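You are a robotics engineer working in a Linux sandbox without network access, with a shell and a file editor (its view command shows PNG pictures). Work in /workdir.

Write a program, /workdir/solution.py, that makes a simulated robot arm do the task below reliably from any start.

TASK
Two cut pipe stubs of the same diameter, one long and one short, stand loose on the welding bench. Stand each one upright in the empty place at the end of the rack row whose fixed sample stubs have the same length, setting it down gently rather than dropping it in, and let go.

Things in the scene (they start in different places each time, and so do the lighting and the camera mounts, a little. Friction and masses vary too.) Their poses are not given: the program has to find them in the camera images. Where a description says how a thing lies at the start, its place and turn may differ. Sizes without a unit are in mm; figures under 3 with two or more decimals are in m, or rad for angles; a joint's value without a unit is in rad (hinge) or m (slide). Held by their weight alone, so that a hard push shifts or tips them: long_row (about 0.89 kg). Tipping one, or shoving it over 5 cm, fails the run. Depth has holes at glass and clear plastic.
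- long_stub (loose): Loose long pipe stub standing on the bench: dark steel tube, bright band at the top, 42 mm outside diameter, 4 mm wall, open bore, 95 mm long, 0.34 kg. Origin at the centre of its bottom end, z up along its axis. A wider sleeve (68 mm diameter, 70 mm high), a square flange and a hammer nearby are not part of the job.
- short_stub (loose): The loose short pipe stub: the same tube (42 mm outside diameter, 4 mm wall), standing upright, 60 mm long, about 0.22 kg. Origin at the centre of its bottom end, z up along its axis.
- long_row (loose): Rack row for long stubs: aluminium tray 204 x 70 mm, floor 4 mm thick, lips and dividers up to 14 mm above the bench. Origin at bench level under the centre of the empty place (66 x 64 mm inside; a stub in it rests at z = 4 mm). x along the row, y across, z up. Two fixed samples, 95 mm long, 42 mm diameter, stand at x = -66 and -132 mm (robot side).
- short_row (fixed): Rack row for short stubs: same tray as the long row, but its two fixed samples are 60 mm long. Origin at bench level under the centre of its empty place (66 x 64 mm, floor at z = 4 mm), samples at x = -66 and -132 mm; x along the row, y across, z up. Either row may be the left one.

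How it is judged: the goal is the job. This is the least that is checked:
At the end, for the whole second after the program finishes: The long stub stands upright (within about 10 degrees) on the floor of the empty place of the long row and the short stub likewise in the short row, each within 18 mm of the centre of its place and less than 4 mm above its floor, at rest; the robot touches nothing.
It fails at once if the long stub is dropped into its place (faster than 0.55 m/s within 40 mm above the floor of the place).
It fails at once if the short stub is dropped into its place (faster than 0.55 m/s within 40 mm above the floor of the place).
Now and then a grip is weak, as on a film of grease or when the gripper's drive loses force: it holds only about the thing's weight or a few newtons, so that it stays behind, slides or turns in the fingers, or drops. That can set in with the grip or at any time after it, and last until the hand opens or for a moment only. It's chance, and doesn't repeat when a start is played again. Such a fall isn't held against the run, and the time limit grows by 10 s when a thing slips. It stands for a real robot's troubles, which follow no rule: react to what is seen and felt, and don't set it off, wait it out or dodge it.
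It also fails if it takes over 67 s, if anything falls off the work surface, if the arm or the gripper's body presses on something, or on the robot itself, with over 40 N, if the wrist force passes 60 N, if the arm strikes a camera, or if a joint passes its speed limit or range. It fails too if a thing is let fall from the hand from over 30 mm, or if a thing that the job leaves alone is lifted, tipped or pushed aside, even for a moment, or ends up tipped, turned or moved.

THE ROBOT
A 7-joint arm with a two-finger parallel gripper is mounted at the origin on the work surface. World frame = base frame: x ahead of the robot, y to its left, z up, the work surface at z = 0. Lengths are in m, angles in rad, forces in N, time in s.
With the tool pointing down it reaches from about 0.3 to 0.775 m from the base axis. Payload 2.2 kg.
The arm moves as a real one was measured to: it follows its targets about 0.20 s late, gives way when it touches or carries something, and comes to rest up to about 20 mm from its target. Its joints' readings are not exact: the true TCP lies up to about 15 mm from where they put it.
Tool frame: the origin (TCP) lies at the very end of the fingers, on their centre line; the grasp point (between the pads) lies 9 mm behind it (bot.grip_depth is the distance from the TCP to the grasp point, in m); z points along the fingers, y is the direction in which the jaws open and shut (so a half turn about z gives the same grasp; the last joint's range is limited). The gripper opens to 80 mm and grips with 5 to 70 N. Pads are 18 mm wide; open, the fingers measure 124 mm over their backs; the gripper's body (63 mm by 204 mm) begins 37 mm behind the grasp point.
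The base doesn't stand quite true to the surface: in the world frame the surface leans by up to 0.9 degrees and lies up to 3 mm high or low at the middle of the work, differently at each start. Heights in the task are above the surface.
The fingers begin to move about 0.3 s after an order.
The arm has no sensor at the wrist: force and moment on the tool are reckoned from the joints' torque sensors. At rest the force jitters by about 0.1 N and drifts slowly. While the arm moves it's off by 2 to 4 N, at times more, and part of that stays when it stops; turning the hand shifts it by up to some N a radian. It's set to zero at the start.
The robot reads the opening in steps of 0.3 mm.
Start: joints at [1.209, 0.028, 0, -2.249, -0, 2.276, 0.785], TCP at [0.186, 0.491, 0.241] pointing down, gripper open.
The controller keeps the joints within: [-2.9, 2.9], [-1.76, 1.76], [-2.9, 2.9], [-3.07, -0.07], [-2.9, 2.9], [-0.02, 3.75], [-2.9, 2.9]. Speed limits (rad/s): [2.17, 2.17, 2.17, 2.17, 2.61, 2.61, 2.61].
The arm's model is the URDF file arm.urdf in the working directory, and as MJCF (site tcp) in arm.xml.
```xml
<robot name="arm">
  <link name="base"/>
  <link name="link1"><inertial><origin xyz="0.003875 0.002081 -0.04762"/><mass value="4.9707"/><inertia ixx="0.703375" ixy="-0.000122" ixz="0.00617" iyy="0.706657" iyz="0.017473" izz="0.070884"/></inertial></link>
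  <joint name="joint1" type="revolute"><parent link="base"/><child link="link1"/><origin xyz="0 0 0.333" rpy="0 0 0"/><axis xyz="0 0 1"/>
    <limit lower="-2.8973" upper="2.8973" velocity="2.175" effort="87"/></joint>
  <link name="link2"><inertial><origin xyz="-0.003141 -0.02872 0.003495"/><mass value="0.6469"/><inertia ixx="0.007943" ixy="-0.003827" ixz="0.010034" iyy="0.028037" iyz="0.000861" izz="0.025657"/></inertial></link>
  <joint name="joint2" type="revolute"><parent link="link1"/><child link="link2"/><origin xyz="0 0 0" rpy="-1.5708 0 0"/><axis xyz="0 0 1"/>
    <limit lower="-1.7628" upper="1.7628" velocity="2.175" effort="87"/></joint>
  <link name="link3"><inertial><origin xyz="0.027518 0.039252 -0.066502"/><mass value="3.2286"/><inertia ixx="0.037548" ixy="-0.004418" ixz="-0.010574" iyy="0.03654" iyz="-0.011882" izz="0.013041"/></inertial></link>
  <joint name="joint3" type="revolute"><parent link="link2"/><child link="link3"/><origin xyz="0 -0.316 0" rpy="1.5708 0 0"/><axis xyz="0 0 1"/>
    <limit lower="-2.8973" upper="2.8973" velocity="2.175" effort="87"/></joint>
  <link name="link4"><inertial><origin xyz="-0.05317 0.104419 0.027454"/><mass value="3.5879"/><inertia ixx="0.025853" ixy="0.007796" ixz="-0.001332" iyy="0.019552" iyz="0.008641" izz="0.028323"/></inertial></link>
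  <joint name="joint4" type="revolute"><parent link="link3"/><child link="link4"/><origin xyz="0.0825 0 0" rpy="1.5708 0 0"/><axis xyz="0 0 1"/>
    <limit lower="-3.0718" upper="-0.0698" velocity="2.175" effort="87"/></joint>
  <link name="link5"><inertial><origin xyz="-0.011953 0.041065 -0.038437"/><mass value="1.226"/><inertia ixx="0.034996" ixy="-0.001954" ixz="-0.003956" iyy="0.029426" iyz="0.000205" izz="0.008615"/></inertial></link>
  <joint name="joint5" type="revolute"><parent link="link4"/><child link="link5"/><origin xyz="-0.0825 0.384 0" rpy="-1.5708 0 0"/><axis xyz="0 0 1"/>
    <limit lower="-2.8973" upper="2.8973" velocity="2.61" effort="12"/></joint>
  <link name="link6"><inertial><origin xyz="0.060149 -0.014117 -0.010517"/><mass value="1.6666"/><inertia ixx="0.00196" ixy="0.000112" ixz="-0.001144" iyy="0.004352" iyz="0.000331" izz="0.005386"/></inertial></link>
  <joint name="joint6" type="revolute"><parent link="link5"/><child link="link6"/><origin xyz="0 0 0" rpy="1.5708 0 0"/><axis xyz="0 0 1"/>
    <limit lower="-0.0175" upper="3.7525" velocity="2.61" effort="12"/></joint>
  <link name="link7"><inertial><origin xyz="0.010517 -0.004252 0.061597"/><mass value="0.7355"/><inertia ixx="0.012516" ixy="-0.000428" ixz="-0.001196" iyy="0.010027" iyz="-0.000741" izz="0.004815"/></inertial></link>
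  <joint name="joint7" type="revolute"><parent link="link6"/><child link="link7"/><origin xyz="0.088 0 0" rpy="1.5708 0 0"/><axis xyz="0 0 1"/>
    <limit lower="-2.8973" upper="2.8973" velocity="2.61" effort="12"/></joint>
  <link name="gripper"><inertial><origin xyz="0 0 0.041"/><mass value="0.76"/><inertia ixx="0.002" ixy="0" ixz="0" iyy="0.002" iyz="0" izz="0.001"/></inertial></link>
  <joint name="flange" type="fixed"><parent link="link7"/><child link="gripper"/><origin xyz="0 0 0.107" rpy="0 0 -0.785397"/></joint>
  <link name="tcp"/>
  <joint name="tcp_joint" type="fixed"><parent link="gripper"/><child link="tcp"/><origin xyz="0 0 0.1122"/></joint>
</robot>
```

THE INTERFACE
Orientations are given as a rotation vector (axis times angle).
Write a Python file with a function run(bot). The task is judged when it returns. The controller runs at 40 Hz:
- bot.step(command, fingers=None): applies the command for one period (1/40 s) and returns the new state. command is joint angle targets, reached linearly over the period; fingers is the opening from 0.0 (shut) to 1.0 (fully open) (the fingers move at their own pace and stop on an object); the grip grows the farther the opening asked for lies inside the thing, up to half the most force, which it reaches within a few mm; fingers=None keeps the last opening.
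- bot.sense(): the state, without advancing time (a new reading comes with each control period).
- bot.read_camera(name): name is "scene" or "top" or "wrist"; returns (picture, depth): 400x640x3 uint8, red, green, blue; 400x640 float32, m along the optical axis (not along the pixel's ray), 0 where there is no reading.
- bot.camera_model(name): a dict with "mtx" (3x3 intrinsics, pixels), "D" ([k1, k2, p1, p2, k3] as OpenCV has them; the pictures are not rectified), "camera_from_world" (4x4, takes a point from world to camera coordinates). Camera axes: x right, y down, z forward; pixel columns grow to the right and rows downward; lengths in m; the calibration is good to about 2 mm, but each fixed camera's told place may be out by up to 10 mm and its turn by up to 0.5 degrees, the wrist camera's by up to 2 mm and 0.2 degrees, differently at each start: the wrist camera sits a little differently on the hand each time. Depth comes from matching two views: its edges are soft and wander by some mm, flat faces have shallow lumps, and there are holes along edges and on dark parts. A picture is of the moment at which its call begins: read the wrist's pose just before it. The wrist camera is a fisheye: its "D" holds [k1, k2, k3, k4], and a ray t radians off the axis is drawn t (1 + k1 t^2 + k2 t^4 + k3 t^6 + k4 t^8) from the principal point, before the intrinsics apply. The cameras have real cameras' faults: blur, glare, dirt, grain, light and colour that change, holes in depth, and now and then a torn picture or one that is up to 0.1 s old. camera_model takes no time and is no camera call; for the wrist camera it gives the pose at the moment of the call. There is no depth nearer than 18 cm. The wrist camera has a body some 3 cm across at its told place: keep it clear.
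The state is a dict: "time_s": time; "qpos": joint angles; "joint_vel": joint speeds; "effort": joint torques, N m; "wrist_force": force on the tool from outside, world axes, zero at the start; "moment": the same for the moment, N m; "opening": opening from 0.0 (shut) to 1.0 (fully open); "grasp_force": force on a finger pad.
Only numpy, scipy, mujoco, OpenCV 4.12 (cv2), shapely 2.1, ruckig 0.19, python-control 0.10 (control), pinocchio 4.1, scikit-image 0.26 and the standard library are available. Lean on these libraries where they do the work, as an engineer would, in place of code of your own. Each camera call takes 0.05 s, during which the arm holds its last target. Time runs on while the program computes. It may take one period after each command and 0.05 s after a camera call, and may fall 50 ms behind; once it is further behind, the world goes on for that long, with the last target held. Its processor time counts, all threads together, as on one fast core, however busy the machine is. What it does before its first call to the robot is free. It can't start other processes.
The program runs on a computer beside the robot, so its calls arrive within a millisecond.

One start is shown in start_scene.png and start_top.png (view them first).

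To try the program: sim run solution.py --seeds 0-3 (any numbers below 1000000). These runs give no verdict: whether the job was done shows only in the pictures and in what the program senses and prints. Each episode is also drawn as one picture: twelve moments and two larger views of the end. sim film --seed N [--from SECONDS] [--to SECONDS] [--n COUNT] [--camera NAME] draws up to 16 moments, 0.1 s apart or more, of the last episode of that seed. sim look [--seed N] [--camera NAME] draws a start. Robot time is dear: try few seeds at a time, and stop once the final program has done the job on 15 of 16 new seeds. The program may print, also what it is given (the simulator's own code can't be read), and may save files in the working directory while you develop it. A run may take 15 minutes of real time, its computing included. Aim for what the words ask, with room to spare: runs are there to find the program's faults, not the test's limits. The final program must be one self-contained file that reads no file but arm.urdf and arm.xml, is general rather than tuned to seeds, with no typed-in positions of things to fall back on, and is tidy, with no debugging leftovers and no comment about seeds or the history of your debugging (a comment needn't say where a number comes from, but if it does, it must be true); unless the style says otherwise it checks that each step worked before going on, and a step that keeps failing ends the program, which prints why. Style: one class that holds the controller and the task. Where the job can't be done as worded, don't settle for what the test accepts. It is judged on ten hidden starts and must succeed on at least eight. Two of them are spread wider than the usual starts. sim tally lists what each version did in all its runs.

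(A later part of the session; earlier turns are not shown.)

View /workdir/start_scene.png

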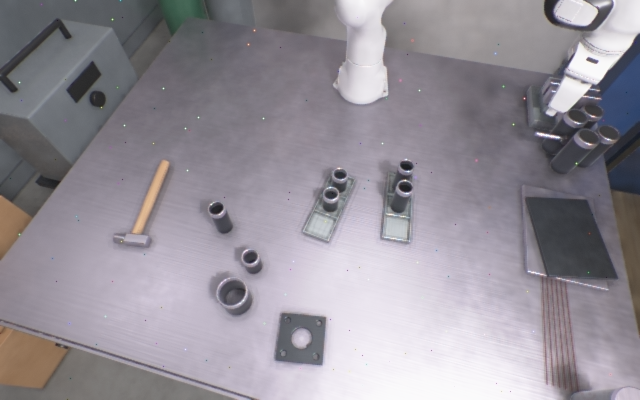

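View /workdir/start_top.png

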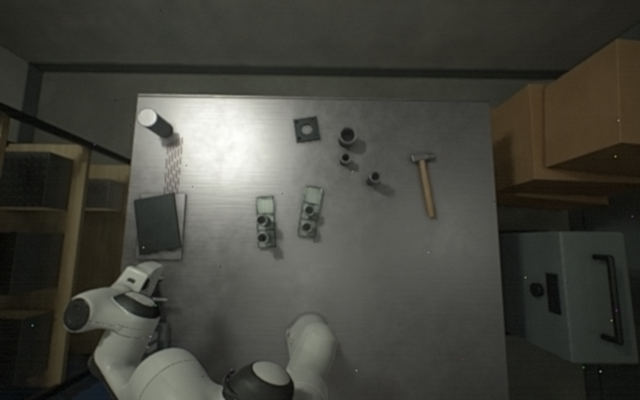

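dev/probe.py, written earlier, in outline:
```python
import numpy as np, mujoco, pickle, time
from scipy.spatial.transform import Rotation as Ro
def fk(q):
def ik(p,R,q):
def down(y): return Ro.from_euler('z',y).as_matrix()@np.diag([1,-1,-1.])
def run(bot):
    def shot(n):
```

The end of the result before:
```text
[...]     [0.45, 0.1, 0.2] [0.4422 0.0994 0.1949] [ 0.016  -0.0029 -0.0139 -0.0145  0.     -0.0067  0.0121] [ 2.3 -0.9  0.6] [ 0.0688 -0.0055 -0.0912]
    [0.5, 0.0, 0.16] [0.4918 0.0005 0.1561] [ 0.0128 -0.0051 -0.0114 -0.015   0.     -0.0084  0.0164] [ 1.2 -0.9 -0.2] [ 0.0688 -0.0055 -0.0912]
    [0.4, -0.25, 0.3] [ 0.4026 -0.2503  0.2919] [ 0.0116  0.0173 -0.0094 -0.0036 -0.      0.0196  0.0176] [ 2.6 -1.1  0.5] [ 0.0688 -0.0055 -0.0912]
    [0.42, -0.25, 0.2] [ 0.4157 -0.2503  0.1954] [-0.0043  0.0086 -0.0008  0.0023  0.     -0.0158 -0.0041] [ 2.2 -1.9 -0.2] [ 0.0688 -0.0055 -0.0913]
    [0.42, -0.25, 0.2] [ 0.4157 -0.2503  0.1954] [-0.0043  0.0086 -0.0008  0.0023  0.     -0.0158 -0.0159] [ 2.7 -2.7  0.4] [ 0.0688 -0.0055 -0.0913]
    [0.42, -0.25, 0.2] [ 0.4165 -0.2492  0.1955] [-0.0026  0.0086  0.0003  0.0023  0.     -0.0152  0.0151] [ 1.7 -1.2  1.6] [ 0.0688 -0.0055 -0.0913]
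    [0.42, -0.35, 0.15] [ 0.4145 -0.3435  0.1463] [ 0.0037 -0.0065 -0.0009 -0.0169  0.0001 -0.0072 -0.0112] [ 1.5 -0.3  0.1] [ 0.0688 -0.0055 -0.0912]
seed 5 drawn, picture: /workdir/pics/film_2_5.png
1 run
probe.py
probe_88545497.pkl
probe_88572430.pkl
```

```bash
cd /workdir; ls -la dev; cat > dev/rec.py <<'E'
import pickle,sys,glob,numpy as np
for k,f in zip((1,5),sorted(glob.glob('dev/probe_*.pkl'))):
    u=pickle._Unpickler(open(f,'rb'))
    try:u.load()
    except Exception as e: print(repr(e))
    ms=u.metastack+[u.stack]
    print([(len(x)) for x in ms])
    log=ms[0][0]; shots=[x for x in ms[1] if isinstance(x,tuple) and len(x)==5]
    print(len(log),len(shots))
    pickle.dump((log,shots),open(f'dev/p{k}.pk','wb'))
E
python dev/rec.py; python -c "import matplotlib; print(matplotlib.__version__)"
```

```text
total 131084
drwxr-xr-x 2 agent agent     4096 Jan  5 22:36 .
drwxr-xr-x 4 agent agent     4096 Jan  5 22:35 ..
-rw-r--r-- 1 agent agent     1992 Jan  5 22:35 probe.py
-rw-r--r-- 1 agent agent 67108864 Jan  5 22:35 probe_88545497.pkl
-rw-r--r-- 1 agent agent 67108864 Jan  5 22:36 probe_88572430.pkl
EOFError()
[2, 37, 4, 5]
884 37
EOFError()
[2, 37, 4, 5]
884 37
3.11.2
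```

```bash
cd /workdir; rm dev/probe_*.pkl; cat > dev/v.py <<'E'
import pickle,numpy as np,cv2
import matplotlib; matplotlib.use('Agg'); import matplotlib.pyplot as plt
def cloud(n,c,de):
    g=np.stack(np.meshgrid(np.arange(640.),np.arange(400.)),-1).reshape(-1,1,2)
    if n=='wrist':
        K=c['mtx'];xy=(g[:,0]-K[:2,2])/np.diag(K)[:2]; r=np.hypot(*xy.T); t=np.linspace(0,1.0,2000);k=c['D']
        f=t*(1+k[0]*t**2+k[1]*t**4+k[2]*t**6+k[3]*t**8); xy=xy*(np.tan(np.interp(r,f,t))/r)[:,None]
    else: xy=cv2.undistortPoints(g,c['mtx'],c['D'])[:,0]
    P=np.c_[xy,np.ones(len(xy))]*de.reshape(-1,1); T=np.linalg.inv(c['camera_from_world'])
    return (P@T[:3,:3].T+T[:3,3]).reshape(400,640,3)
if __name__=='__main__':
  for k in (1,5):
    log,shots=pickle.load(open(f'dev/p{k}.pk','rb'))
    rows=[]
    for i in [0,3,9,13,17,21,25,29]:
        n,s,c,im,de=shots[i]; z=cloud(n,c,de)[...,2]
        h=cv2.applyColorMap(np.clip((z+.02)/.13*255,0,255).astype('u1'),cv2.COLORMAP_TURBO);h[de==0]=0
        rows.append(np.hstack([im[...,::-1],h]))
    cv2.imwrite(f'pics/a{k}.png',np.vstack(rows[:4]));cv2.imwrite(f'pics/b{k}.png',np.vstack(rows[4:]))
  c=np.array([l[0] for l in log]);q=np.array([l[1]['qpos'] for l in log]);t=[l[1]['time_s'] for l in log]
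  f,a=plt.subplots(8,figsize=(16,16))
  for j in range(7): a[j].plot(t[8:],q[8:,j]-c[:-8,j]);a[j].grid();a[j].twinx().plot(t,c[:,j],'k:')
  a[7].plot(t,[l[1]['wrist_force'] for l in log]);plt.tight_layout();plt.savefig('pics/c.png')
E
python dev/v.py
```

View /workdir/pics/a1.png

View /workdir/pics/b5.png

View /workdir/pics/c.png

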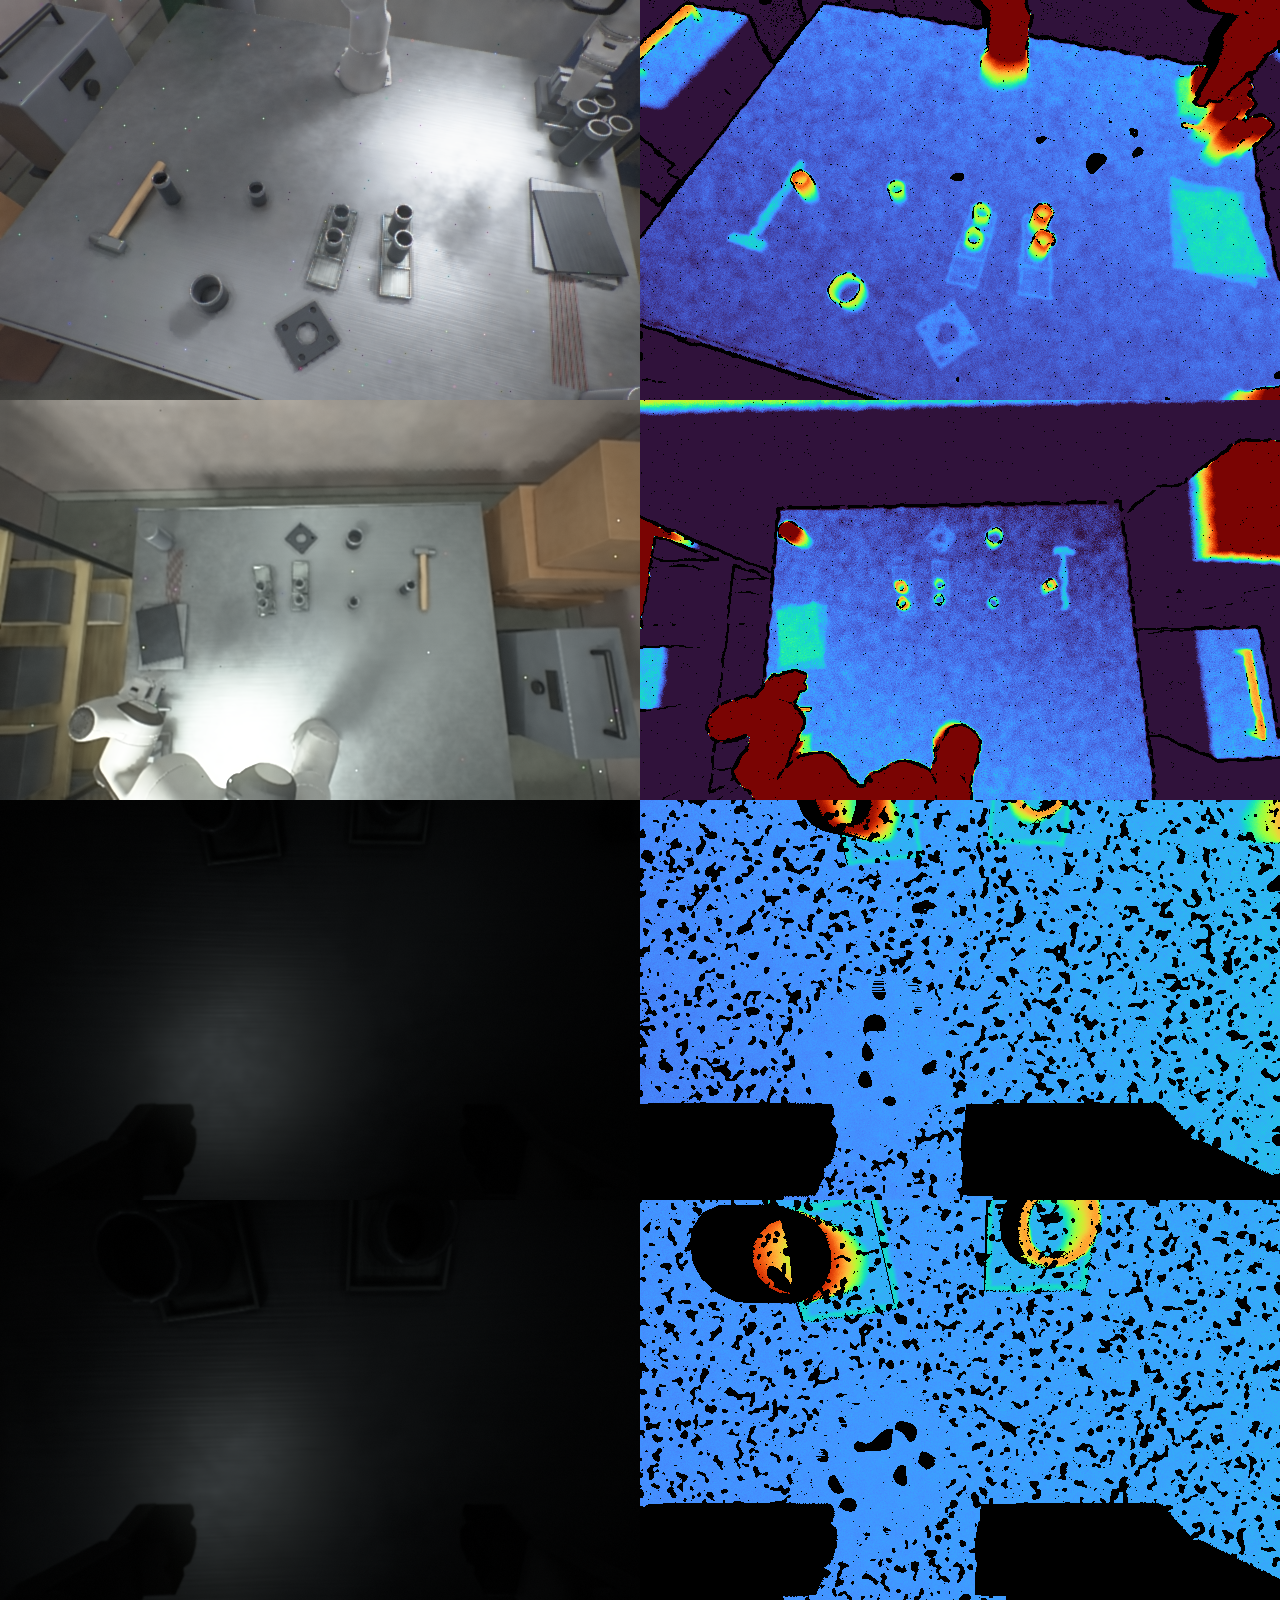

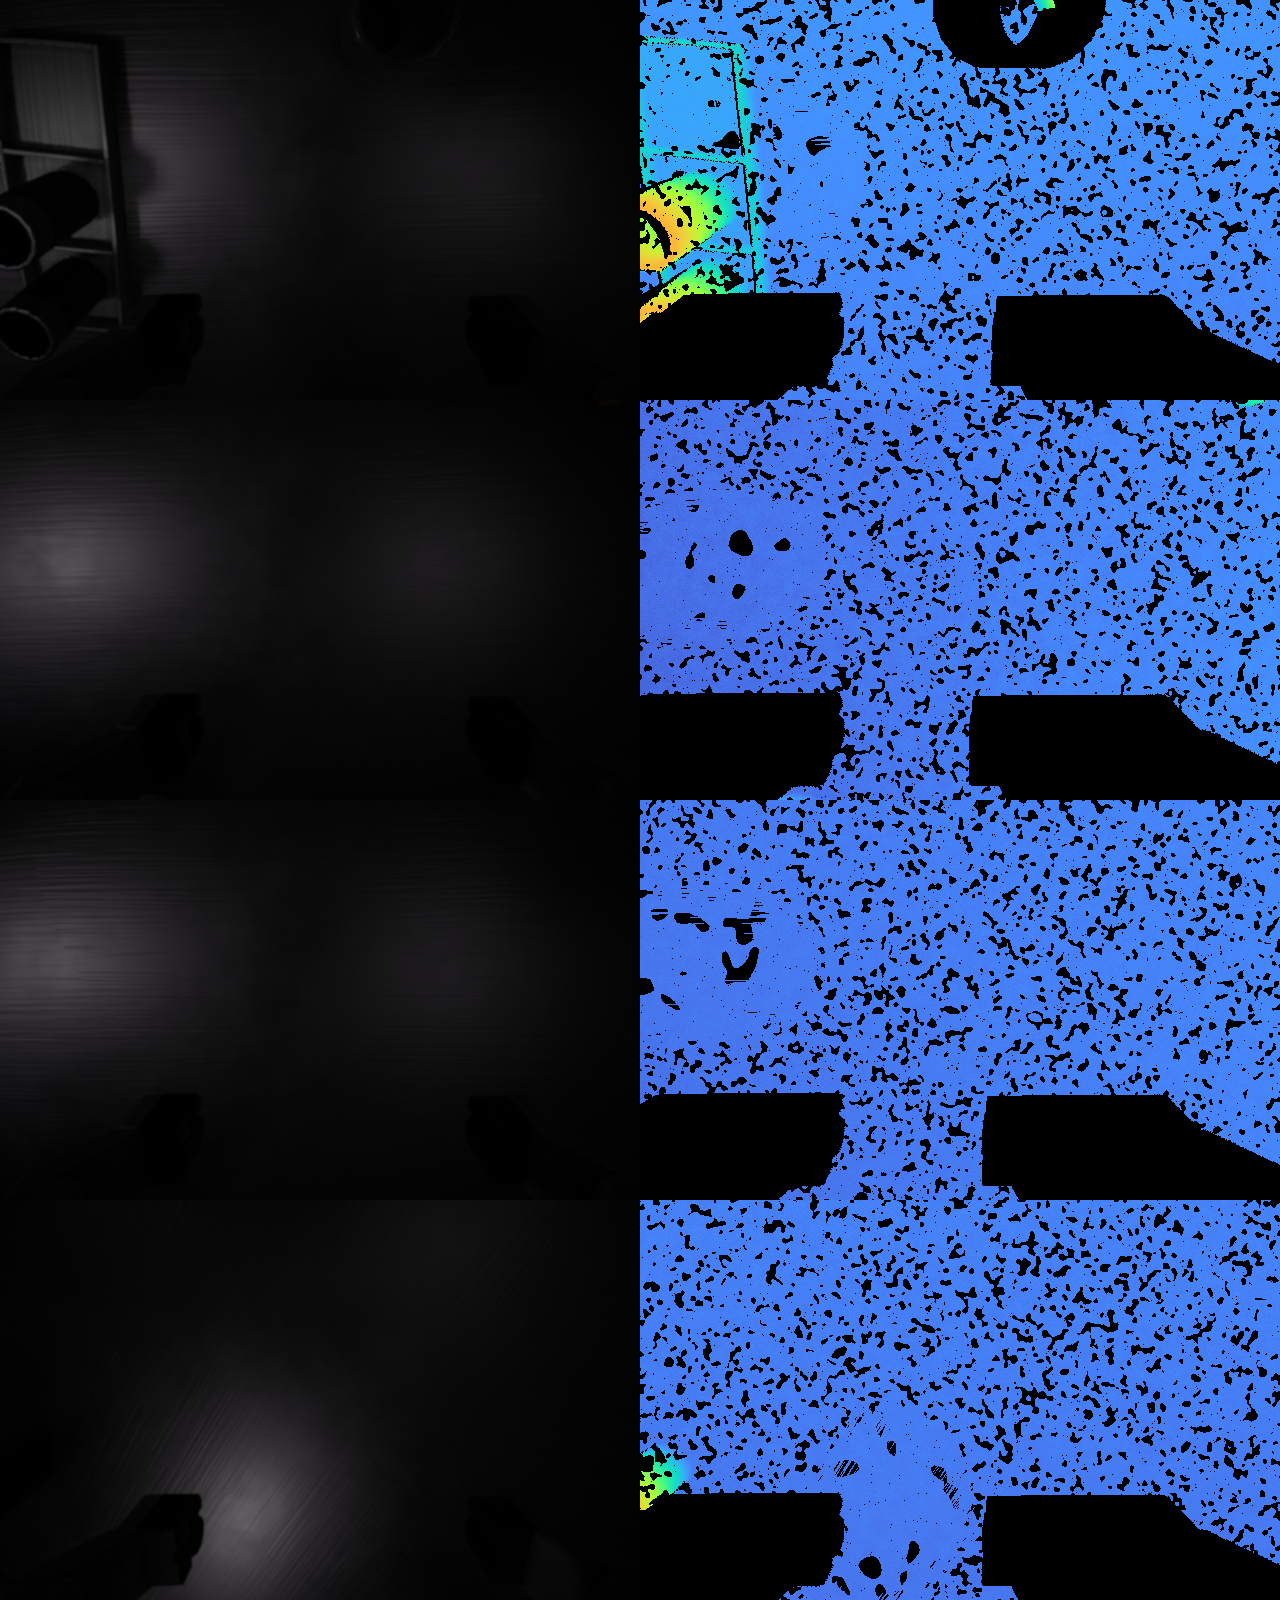

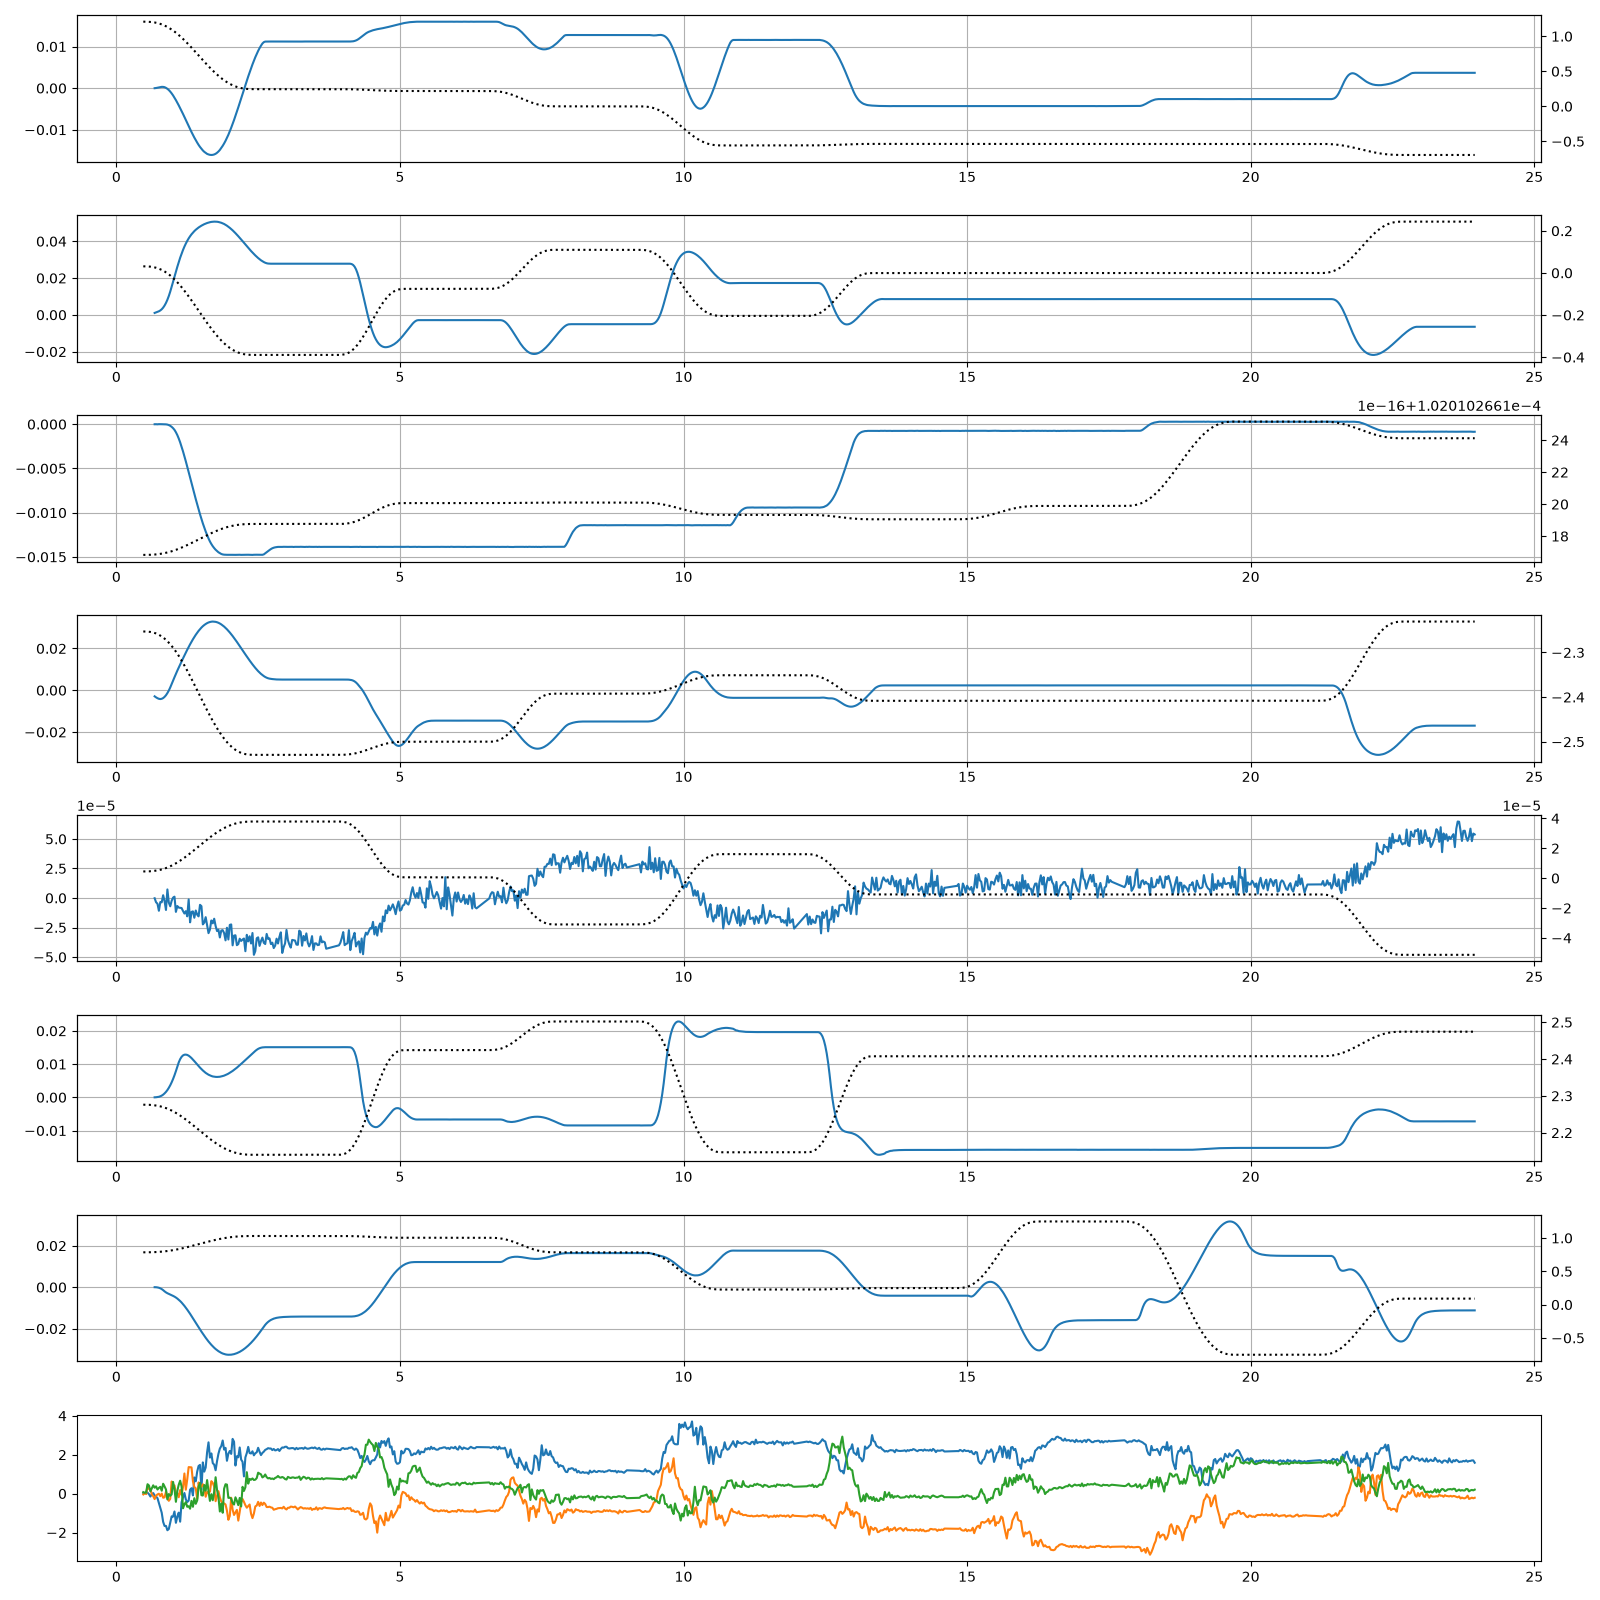

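```bash
cd /workdir; cat > dev/armfit.py <<'E'
import pickle,numpy as np,mujoco
from scipy.optimize import least_squares
from multiprocessing import Pool
class Arm:
    dt=.0025
    def __init__(s,x,q0):
        s.m=mujoco.MjModel.from_xml_path('arm.xml');s.d=mujoco.MjData(s.m);s.m.opt.timestep=s.dt;s.m.opt.gravity[:]=0
        s.m.opt.integrator=mujoco.mjtIntegrator.mjINT_IMPLICITFAST
        p=X0*np.exp(x); s.K=p[:7];s.m.dof_damping[:]=p[7:14];s.m.dof_frictionloss[:]=p[14:21]
        s.m.dof_solimp[:,:2]=.9999; s.m.dof_solref[:,0]=.005
        s.Kx=np.repeat(p[21:23],3);s.Dx=np.repeat(p[23:25],3);s.delay=p[25];s.load=p[26]
        s.d.qpos[:]=q0;s.h=[np.array(q0)]*100;s.J=np.zeros((6,7));s.f=np.zeros(3)
    def step(s,c):
        a=s.h[-1];n=s.delay/s.dt;k=int(n);w=n-k
        for i in range(10):
            s.h.append(a+(c-a)*(i+1)/10); r=s.h[-1-k]*(1-w)+s.h[-2-k]*w
            mujoco.mj_step1(s.m,s.d);J=s.J;mujoco.mj_jacSite(s.m,s.d,J[:3],J[3:],0);e=r-s.d.qpos
            s.d.qfrc_applied[:]=s.K*e+J.T@(s.Kx*(J@e)-s.Dx*(J@s.d.qvel))-J[2]*s.load+J[:3].T@s.f
            mujoco.mj_step2(s.m,s.d)
        return s.d.qpos.copy()
X0=np.r_[40,30,50,25,35,25,10, 4,6,5,5,3,2,1, .7,.8,.6,.8,.4,.3,.3, 400,15,37,2,.07,3.]
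def res(x):
    a=Arm(x,C[0]);q=np.array([a.step(c) for c in C]);return np.r_[(q[I]-Q).ravel(),x*.005]
if __name__=='__main__':
    log,_=pickle.load(open('dev/p1.pk','rb'));C=[];I=[];t=log[0][1]['time_s']-.025
    for c,s in log:
        n=round((s['time_s']-t)*40);t=s['time_s']
        C+=[C[-1]]*(n-1) if C else [];C.append(c);I.append(len(C)-1)
    Q=np.array([s['qpos'] for c,s in log]);P=Pool(4)
    def jac(x):
        r=P.map(res,[x]+[x+.02*e for e in np.eye(len(x))]);return (np.array(r[1:])-r[0]).T/.02
    print(res(X0*0).std())
    r=least_squares(res,X0*0,jac,max_nfev=15);print(r.fun.std(),(X0*np.exp(r.x)).round(3));np.save('dev/x.npy',r.x)
E
OMP_NUM_THREADS=1 python dev/armfit.py
```

```text
0.006521503657574529
0.0011167377453609535 [3.8927e+01 4.3766e+01 6.6705e+01 2.0495e+01 5.9906e+01 4.6973e+01
 1.9354e+01 5.5400e+00 9.2500e+00 2.4086e+01 5.5330e+00 2.9990e+00
 5.1070e+00 2.4260e+00 8.6000e-01 1.0850e+00 7.2200e-01 8.2900e-01
 6.1600e-01 1.0950e+00 5.4700e-01 3.7266e+02 1.7433e+01 2.7341e+01
 2.1510e+00 7.5000e-02 4.1090e+00]
```

```bash
cd /workdir; cat > dev/tune.py <<'E'
import sys;sys.path.insert(0,'dev')
import numpy as np,itertools
from armfit import Arm
from probe import fk,ik,down
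from multiprocessing import Pool
x=np.load('dev/x.npy')
import mujoco,probe
K=np.array([39,44,66,21,55,47,19.]);F=np.array([.86,1.08,.72,.83,.6,1.1,.55])
def test(p):
    kp,ki,ff,lag,fe=p
    q=np.array([1.209,.028,0,-2.249,0,2.276,.785]);a=Arm(x,q);H=[q]*20;b=np.zeros(7);qm=q;out=[]
    for P,y,T,load in [([.48,.1,.24],0,2,0),([.4,-.3,.22],-.5,1.8,0),([.41,-.29,.12],-.5,.8,0),([.41,-.29,.06],-.5,.8,0),([.41,-.29,.1],-.5,.8,3.3),([.53,.15,.1],0,2.5,3.3),([.53,.15,.065],0,1.2,3.3),([.5,.15,.24],0,1,0),([.35,-.15,.2],.5,1.6,0),([.36,-.15,.08],.5,1,0),([.36,-.15,.03],.5,.8,0)]:
        P0,R0=fk(q);y0=np.arctan2(R0[1,0],R0[0,0]);n=int(T*40);a.f[2]=-load;E=[]
        for i in range(n+24):
            u=min(1,(i+1)/n);u=10*u**3-15*u**4+6*u**5;q=ik(P0+(np.array(P)-P0)*u,down(y0+(y-y0)*u),q);H.append(q)
            fk(q);J=np.zeros((6,7));mujoco.mj_jacSite(probe.m,probe.d,J[:3],J[3:],0)
            S=np.diag(K)+J.T@np.diag([375]*3+[17]*3)@J
            e=np.mean(H[-2-lag-3:-2-lag+4],0)-qm;b=b+ki*e/40
            v=(H[-1]-H[-2])*40
            tau=ff*F*np.clip(v/.02+fe*e,-1,1)+J[2]*(4+load)
            qm=a.step(q+b+kp*e+np.linalg.solve(S,tau));E.append(fk(qm)[0]-fk(H[-1-lag])[0])
        E=np.array(E)*1e3;out.append([np.linalg.norm(E[n+12]),np.linalg.norm(E[-1]),np.linalg.norm(E[:,:2],axis=1).max() if T<1.3 else 0])
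    o=np.array(out);return p,o.mean(0).round(1),o.max(0).round(1)
R=Pool(4).map(test,list(itertools.product([0,.5,1,1.5],[0,1,2.5],[0,.7,1],[8,9],[0,100,300])))
for r in sorted(R,key=lambda r:r[1].sum()+r[2].sum())[:20]+R[:1]:print(r)
E
OMP_NUM_THREADS=1 python dev/tune.py
```

```bash
cd /workdir; cat > dev/v2.py <<'E'
import sys;sys.path.insert(0,'dev')
from v import *
f,a=plt.subplots(2,2,figsize=(18,12))
for r,k in enumerate((1,5)):
    log,shots=pickle.load(open(f'dev/p{k}.pk','rb'))
    for c_,i in enumerate((0,3)):
        n,s,c,im,de=shots[i];P=cloud(n,c,de)[de>0];P=P[(P[:,0]>.2)&(P[:,0]<.8)&(abs(P[:,1]+.1)<.5)]
        d2=shots[i+1][4];m=(de>0)&(d2>0)&(de<1.2);print(n,'temporal',np.median(abs(de-d2)[m]))
        A=np.c_[P[:,:2],np.ones(len(P))];w=np.zeros(3)
        for t in (.04,.015,.008,.006):m=abs(P[:,2]-A@w)<t;w=np.linalg.lstsq(A[m],P[m,2],rcond=None)[0]
        h=P[:,2]-A@w;print(w,h[m].std());o=np.argsort(h);o=o[h[o]>.008]
        a[r,c_].scatter(P[o,1],P[o,0],c=h[o],s=3,cmap='turbo',vmin=0,vmax=.11);a[r,c_].axis('equal')
plt.tight_layout();plt.savefig('pics/c.png')
E
python dev/v2.py
```

View /workdir/pics/c.png

```text
((1, 0, 1, 9, 300), array([1.3, 0.7, 2. ]), array([2.3, 1.2, 7.1]))
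((1.5, 0, 0.7, 8, 300), array([0.9, 0.8, 2.5]), array([2. , 1.1, 7.5]))
((1.5, 0, 0.7, 9, 300), array([1.2, 0.9, 2.3]), array([2.4, 1.8, 6.8]))
((1, 0, 0.7, 9, 300), array([1.2, 0.7, 2.5]), array([2.1, 1.1, 7.9]))
((0.5, 0, 1, 9, 300), array([1.4, 0.9, 2.5]), array([2.2, 1.2, 8. ]))
((1.5, 0, 0.7, 8, 100), array([1.6, 1.1, 2.5]), array([2.2, 1.4, 7.6]))
((1.5, 0, 1, 8, 0), array([1.6, 1.2, 2.3]), array([2.2, 2.2, 6.9]))
((1.5, 0, 1, 9, 100), array([2. , 1. , 2.1]), array([3.5, 1.4, 6.4]))
((1, 0, 1, 8, 300), array([1.2, 0.9, 2.2]), array([3.1, 1.7, 7.4]))
((1, 0, 0.7, 8, 300), array([1.3, 0.8, 2.7]), array([1.9, 1.3, 8.6]))
((1.5, 0, 0.7, 9, 100), array([1.8, 1.2, 2.4]), array([2.7, 1.6, 7.1]))
((1, 0, 1, 8, 0), array([1.4, 1.4, 2.5]), array([1.9, 1.9, 7.8]))
((0.5, 0, 1, 8, 300), array([1.3, 0.9, 2.5]), array([2.3, 1.1, 8.8]))
((1.5, 0, 1, 9, 0), array([2. , 1.5, 2.3]), array([3. , 2. , 6.4]))
((1, 0, 1, 9, 100), array([1.9, 1.3, 2.2]), array([3. , 1.8, 7. ]))
((1, 0, 1, 8, 100), array([1.6, 1.1, 2.4]), array([3. , 1.6, 7.7]))
((0, 0, 1, 9, 300), array([1.1, 1. , 3.1]), array([1.5, 1.3, 9.5]))
((1.5, 0, 0.7, 8, 0), array([1.4, 1.3, 2.6]), array([2.2, 2.2, 8.2]))
((1.5, 0, 0.7, 9, 0), array([1.7, 1.4, 2.5]), array([2.5, 2.3, 7.5]))
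((0.5, 0, 0.7, 9, 300), array([1.2, 0.9, 3. ]), array([2.2, 1.4, 9.3]))
((0, 0, 0, 8, 0), array([5.5, 5.2, 5.4]), array([ 6.4,  6.3, 16.3]))
```

```text
scene temporal 0.0018562675
[-0.01011018  0.00396815  0.00069461] 0.0020954799487257025
top temporal 0.002166748
[-0.01356191  0.00722746  0.00162566] 0.002606278871513334
scene temporal 0.0019304156
[-0.00377229  0.00969887  0.007095  ] 0.0021804021722966554
top temporal 0.0021500587
[-0.0004145   0.0141075  -0.00569807] 0.0026056745145373117
```

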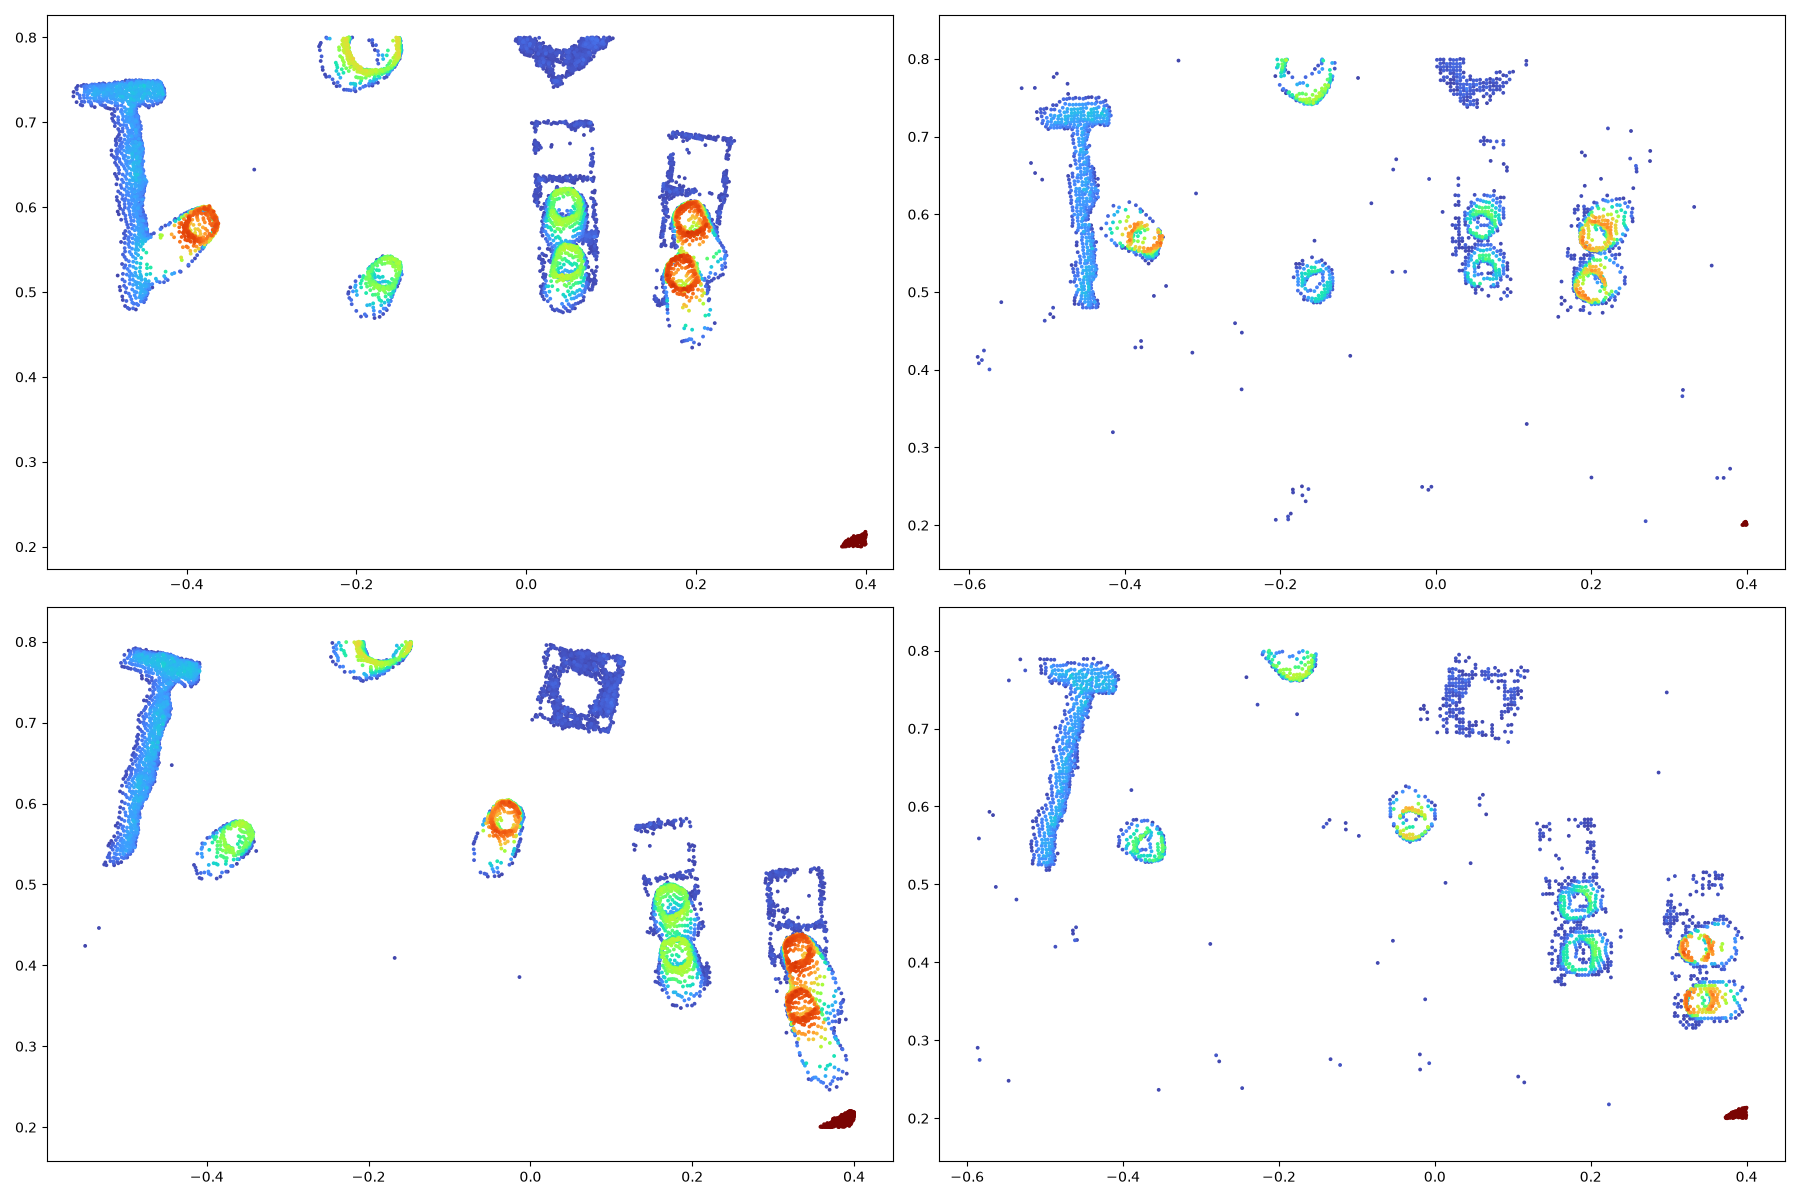

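```bash
cd /workdir; cat > dev/base.py <<'E'
from types import SimpleNamespace
import itertools
import cv2, mujoco, numpy as np
from scipy import ndimage
from scipy.interpolate import CubicSpline
from scipy.optimize import least_squares
from scipy.spatial import cKDTree
from scipy.spatial.transform import Rotation
from skimage.feature import peak_local_max
PERIOD=1/40; LAG=.225; UP=np.array([0,0,1.])
JOINT_STIFFNESS=np.diag([39,44,66,21,55,47,19.]); TOOL_STIFFNESS=np.diag([375]*3+[17.]*3)
FRICTION=.85*np.array([.86,1.08,.72,.83,.6,1.1,.55]); SAG=4.
RADIUS=.021;PITCH=.066;FLOOR=.004;CELL=.002
class B:
    def __init__(self,bot):
        cv2.setNumThreads(1)
        self.bot=bot; self.model=mujoco.MjModel.from_xml_path('arm.xml'); self.data=mujoco.MjData(self.model); self.rays={}
        if bot:
            self.state=bot.sense(); self.target=np.array(self.state['qpos']); self.history=[(self.state['time_s'],self.target)]
        self.fingers=1.; self.load=0.
    def kinematics(self,q):
        self.data.qpos[:]=q; mujoco.mj_kinematics(self.model,self.data); mujoco.mj_comPos(self.model,self.data)
        J=np.zeros((6,7)); mujoco.mj_jacSite(self.model,self.data,J[:3],J[3:],0)
        return self.data.site_xpos[0].copy(), self.data.site_xmat[0].reshape(3,3).copy(),J
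    def solve(self,p,R,q):
        q=q.copy()
        for _ in range(40):
            P,Q,J=self.kinematics(q); e=np.r_[p-P,cv2.Rodrigues(R@Q.T)[0].ravel()]
            if abs(e).max()<1e-5: return q
            J[:,2]=0; q+=np.clip(J.T@np.linalg.solve(J@J.T+1e-5*np.eye(6),e),-.3,.3)
    def step(self,target=None):
        now=self.state['time_s']; target=self.target if target is None else target
        v=(target-self.target)/PERIOD; self.target=target
        self.history=self.history[-20:]+[(now+PERIOD,target)]
        t=np.array([h[0] for h in self.history]); H=np.array([h[1] for h in self.history])
        at=now-LAG+PERIOD*np.arange(-3,4)
        e=np.array([np.interp(at,t,c).mean() for c in H.T])-self.state['qpos']
        J=self.kinematics(target)[2]
        tau=FRICTION*np.clip(v/.02+e/.005,-1,1)+J[2]*(SAG+self.load)
        c=target+np.clip(e,-.05,.05)+np.linalg.solve(JOINT_STIFFNESS+J.T@TOOL_STIFFNESS@J,tau)
        self.state=self.bot.step(c,self.fingers)
    def wait(self,T):
        self.state=self.bot.sense()
        for _ in range(round(T/PERIOD)): self.step()
    def go(self,p,yaw,T,w=.5):
        P,Q,_=self.kinematics(self.target); y0=np.arctan2(Q[1,0],Q[0,0]); n=int(T*40);self.state=self.bot.sense()
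        for i in range(n):
            u=(i+1)/n;u=10*u**3-15*u**4+6*u**5
            self.step(self.solve(P+(np.array(p)-P)*u,Rotation.from_euler('z',y0+(yaw-y0)*u).as_matrix()@np.diag([1,-1,-1.]),self.target))
        self.wait(w)
    def pixel_rays(self,name,camera):
        if name not in self.rays:
            pixels=np.stack(np.meshgrid(np.arange(640.),np.arange(400.)),-1)
            if name=='wrist':
                xy=(pixels-camera['mtx'][:2,2])/np.diag(camera['mtx'])[:2]; r=np.linalg.norm(xy,axis=2,keepdims=True)
                t=np.linspace(0,.95,500); xy*=np.tan(np.interp(r,t*np.polyval([*camera['D'][::-1],1],t*t),t))/r
            else: xy=cv2.undistortPoints(pixels.reshape(-1,1,2),camera['mtx'],camera['D']).reshape(pixels.shape)
            self.rays[name]=np.dstack([xy,np.ones(xy.shape[:2])]).astype('f4')
        return self.rays[name]
    def cloud(self,name,camera,depths,lim=4.):
        depths=np.array(depths); count=(depths>0).sum(0)
        o=np.sort(depths,0); n=len(depths)
        depth=np.mean([np.take_along_axis(o,(n-1-k)[None],0)[0] for k in (count//2,np.maximum(count-1,0)//2)],0)
        depth[count==0]=np.nan
        with np.errstate(invalid='ignore'): keep=np.hypot(*np.gradient(depth))*camera['mtx'][0,0]<lim*depth
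        T=np.linalg.inv(camera['camera_from_world'])
        P=(self.pixel_rays(name,camera)[keep]*depth[keep,None])@T[:3,:3].T+T[:3,3]
        r=np.hypot(P[:,0],P[:,1]); P=P[(r>.22)&(r<.95)&(P[:,0]>0)&(P[:,2]>-.05)&(P[:,2]<.22)]
        S=P[::23];A=np.c_[S[:,:2],np.ones(len(S))];w=np.array([0,0,np.percentile(S[:,2],35)])
        for t in (.02,.01,.005,.003,.003):
            m=abs(S[:,2]-A@w)<t;w=np.linalg.lstsq(A[m],S[m,2],rcond=None)[0]
        P[:,2]-=P[:,:2]@w[:2]+w[2]
        return P,w
    def find_rims(self,points,height):
        points=points[points[:,2]>height-.014]
        if len(points)<10: return []
        corner=points[:,:2].min(0)-.05; cells=np.round((points[:,:2]-corner)/CELL).astype(int)
        top=np.zeros(cells.max(0)+25,'f4'); np.maximum.at(top,tuple(cells.T),points[:,2].astype('f4'))
        top=cv2.morphologyEx(top,cv2.MORPH_CLOSE,np.ones((3,3)))
        r=np.hypot(*np.mgrid[-20:21,-20:21])*CELL
        def share(mask,a,b):
            k=((r>=a)&(r<=b)).astype('f4'); return cv2.filter2D(mask.astype('f4'),-1,k/k.sum())
        tall=top>height+.014
        score=share((top>0)&~tall,.016,.022)-share(top>0,.029,.04)-share(tall,0,.03)
        pk=peak_local_max(score,min_distance=12,threshold_abs=.15,exclude_border=False)
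        return [(corner+c*CELL,score[tuple(c)]) for c in pk]
E
cat > dev/rec.py <<'E'
import pickle,time,os,numpy as np
class Rec:
    def __init__(s,bot): s.b=bot;s.grip_depth=bot.grip_depth;s.log=[];s.shots=[];s.owner=None;s.tag=''
    def sense(s): return s.b.sense()
    def camera_model(s,n): return s.b.camera_model(n)
    def step(s,c,fingers=None):
        st=s.b.step(c,fingers);s.log.append((c,st,fingers,getattr(s.owner,'target',c)));return st
    def read_camera(s,n):
        st=s.b.sense();c=s.b.camera_model(n);im,de=s.b.read_camera(n);s.shots.append((n,st,c,im,de,s.tag));return im,de
    def save(s):
        d=f'dev/runs/{time.time_ns()%10**12}';os.makedirs(d);print('REC',d)
        pickle.dump(s.log,open(d+'/log.pk','wb'))
        for i in range(0,len(s.shots),30): pickle.dump(s.shots[i:i+30],open(d+f'/s{i:04d}.pk','wb'))
def load(d):
    import glob
    return pickle.load(open(d+'/log.pk','rb')),sum([pickle.load(open(f,'rb')) for f in sorted(glob.glob(d+'/s*.pk'))],[])
E
cat > dev/t1.py <<'E'
import sys;sys.path.insert(0,'dev')
from base import *;import pickle,time
for k in (1,5):
    b=B(None);_,sh=pickle.load(open(f'dev/p{k}.pk','rb'));t=time.time()
    P,w=b.cloud('scene',sh[0][2],[s[4] for s in sh[:3]]);print(time.time()-t)
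    for h in (.095,.06): print([(c.round(3),round(float(s),2)) for c,s in b.find_rims(P,h)])
    print(time.time()-t)
E
python dev/t1.py; df -h . | tail -1
```

```text
0.10474205017089844
[(array([ 0.576, -0.383]), 0.65), (array([0.586, 0.195]), 0.54), (array([0.52 , 0.187]), 0.52), (array([0.552, 0.201]), 0.2)]
[(array([0.6  , 0.047]), 0.64), (array([ 0.522, -0.167]), 0.57), (array([0.534, 0.047]), 0.55), (array([0.568, 0.051]), 0.27), (array([ 0.778, -0.191]), 0.2), (array([0.634, 0.047]), 0.16)]
0.18593049049377441
0.05261516571044922
[(array([0.416, 0.335]), 0.55), (array([0.352, 0.337]), 0.52), (array([ 0.582, -0.031]), 0.49), (array([0.382, 0.327]), 0.26)]
[(array([0.478, 0.175]), 0.64), (array([ 0.558, -0.363]), 0.57), (array([0.412, 0.179]), 0.54), (array([0.444, 0.163]), 0.25), (array([ 0.792, -0.191]), 0.23), (array([ 0.8  , -0.229]), 0.17)]
0.10882997512817383
/dev/vda        252G  2.0G   80G   3% /
```

```bash
cd /workdir; cat dev/base.py dev/rec.py > dev/probe2.py; cat >> dev/probe2.py <<'E'
def run(bot):
    r=Rec(bot);b=B(r);r.owner=b
    def scan(n,k,tag):
        r.tag=tag;c=r.camera_model(n);return b.cloud(n,c,[r.read_camera(n)[1] for _ in range(k)])
    try:
        P,w=scan('scene',5,'survey');st={}
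        for L in (.095,.06):
            c=sorted([c for c,s in b.find_rims(P,L)[:3]],key=lambda c:c[1]);st[L]=c[0]
            a,m=sorted(c[1:],key=lambda c:c[0]);u=(m-a)/np.linalg.norm(m-a)
            b.go([*(m+u*.025),.23],np.arctan2(u[1],u[0]),2.5 if L>.07 else 1.3);scan('wrist',3,f'row{L}')
        for L in (.095,.06):
            c=st[L];b.go([*c,.23],0,2.3,0);b.go([*c,L+.13],0,.5);P,w=scan('wrist',3,f'stub{L}')
            rims=b.find_rims(P,L);print(c,rims,w);c=rims[0][0];z=w@np.r_[c,1]
            b.go([*c,z+L+.015],0,.9,.3);scan('wrist',1,'near');b.go([*c,z+L-.03],0,.7);scan('wrist',1,'open');b.fingers=.3;b.wait(1.2);scan('wrist',1,'shut')
            b.load=L*35;b.go([*c,z+L+.01],0,.7);scan('wrist',3,'lift')
            b.go([*c,z+L-.036],0,2);b.load=0;b.fingers=1;b.wait(1)
            b.go([*c,z+L-.02],0,.5);b.fingers=.3;b.wait(1.);scan('wrist',1,'shut10');b.fingers=1;b.wait(1)
            b.go([*c,z+L+.13],0,1.2);scan('wrist',3,f'after{L}')
            if L>.07:b.go([*c,z+L+.13],-1.5,1.8);P,w=scan('wrist',3,f'turn{L}');print(b.find_rims(P,L))
    finally: r.save()
E
sim run dev/probe2.py --seeds 1; sim run dev/probe2.py --seeds 5
```

```text
seed 1: stopped at 30.77 s: the program stopped with an error, or used up its computing time (30.77 s, 0.07 s of it while the program computed)
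  peaks (forces smoothed over 0.04 s; joint_speed as a share of its limit): {'wrist_N': 33.8, 'joint_speed': 0.58}
  printed:
    Traceback (most recent call last):
      File "/workdir/dev/probe2.py", line 116, in run
        b.go([*c,z+L+.015],0,.9,.3);scan('wrist',1,'near');b.go([*c,z+L-.03],0,.7);scan('wrist',1,'open');b.fingers=.3;b.wait(1.2);scan('wrist',1,'shut')
                                                                                   ~~~~^^^^^^^^^^^^^^^^^^
      File "/workdir/dev/probe2.py", line 106, in scan
        r.tag=tag;c=r.camera_model(n);return b.cloud(n,c,[r.read_camera(n)[1] for _ in range(k)])
                                             ~~~~~~~^^^^^^^^^^^^^^^^^^^^^^^^^^^^^^^^^^^^^^^^^^^^^
      File "/workdir/dev/probe2.py", line 69, in cloud
        S=P[::23];A=np.c_[S[:,:2],np.ones(len(S))];w=np.array([0,0,np.percentile(S[:,2],35)])
                                                                   ~~~~~~~~~~~~~^^^^^^^^^^^
    IndexError: index -1 is out of bounds for axis 0 with size 0
    [ 0.57802225 -0.38347492] [(array([ 0.5756159 , -0.38677208]), np.float32(0.6793478))] [-0.01122892 -0.02133929  0.00699235]
    []
    [ 0.52202225 -0.16747492] [(array([ 0.52171253, -0.16731234]), np.float32(0.6956522)), (array([0.53171253, 0.04668766]), np.float32(0.3152174)), (array([0.59571253, 0.04268766]), np.float32(0.19021739))] [-0.00525281 -0.01709239  0.00666614]
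    REC dev/runs/338877707529
seed 1 drawn, picture: /workdir/pics/film_3_1.png
1 run
seed 5: stopped at 30.76 s: the program stopped with an error, or used up its computing time (30.76 s, 0.06 s of it while the program computed)
  peaks (forces smoothed over 0.04 s; joint_speed as a share of its limit): {'wrist_N': 8.43, 'joint_speed': 0.63}
  printed:
    Traceback (most recent call last):
      File "/workdir/dev/probe2.py", line 116, in run
        b.go([*c,z+L+.015],0,.9,.3);scan('wrist',1,'near');b.go([*c,z+L-.03],0,.7);scan('wrist',1,'open');b.fingers=.3;b.wait(1.2);scan('wrist',1,'shut')
                                                                                   ~~~~^^^^^^^^^^^^^^^^^^
      File "/workdir/dev/probe2.py", line 106, in scan
        r.tag=tag;c=r.camera_model(n);return b.cloud(n,c,[r.read_camera(n)[1] for _ in range(k)])
                                             ~~~~~~~^^^^^^^^^^^^^^^^^^^^^^^^^^^^^^^^^^^^^^^^^^^^^
      File "/workdir/dev/probe2.py", line 69, in cloud
        S=P[::23];A=np.c_[S[:,:2],np.ones(len(S))];w=np.array([0,0,np.percentile(S[:,2],35)])
                                                                   ~~~~~~~~~~~~~^^^^^^^^^^^
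    IndexError: index -1 is out of bounds for axis 0 with size 0
    [ 0.58110862 -0.03113261] [(array([ 0.5842549 , -0.02994022]), np.float32(0.6847826))] [ 0.01177038 -0.00344855 -0.0026259 ]
    [(array([ 0.58417251, -0.03633854]), np.float32(0.701087))]
    [ 0.55710862 -0.36617047] [(array([ 0.55638004, -0.36692136]), np.float32(0.7228261))] [ 0.00273372 -0.00759571 -0.00295956]
    REC dev/runs/376184134263
seed 5 drawn, picture: /workdir/pics/film_4_5.png
1 run
```

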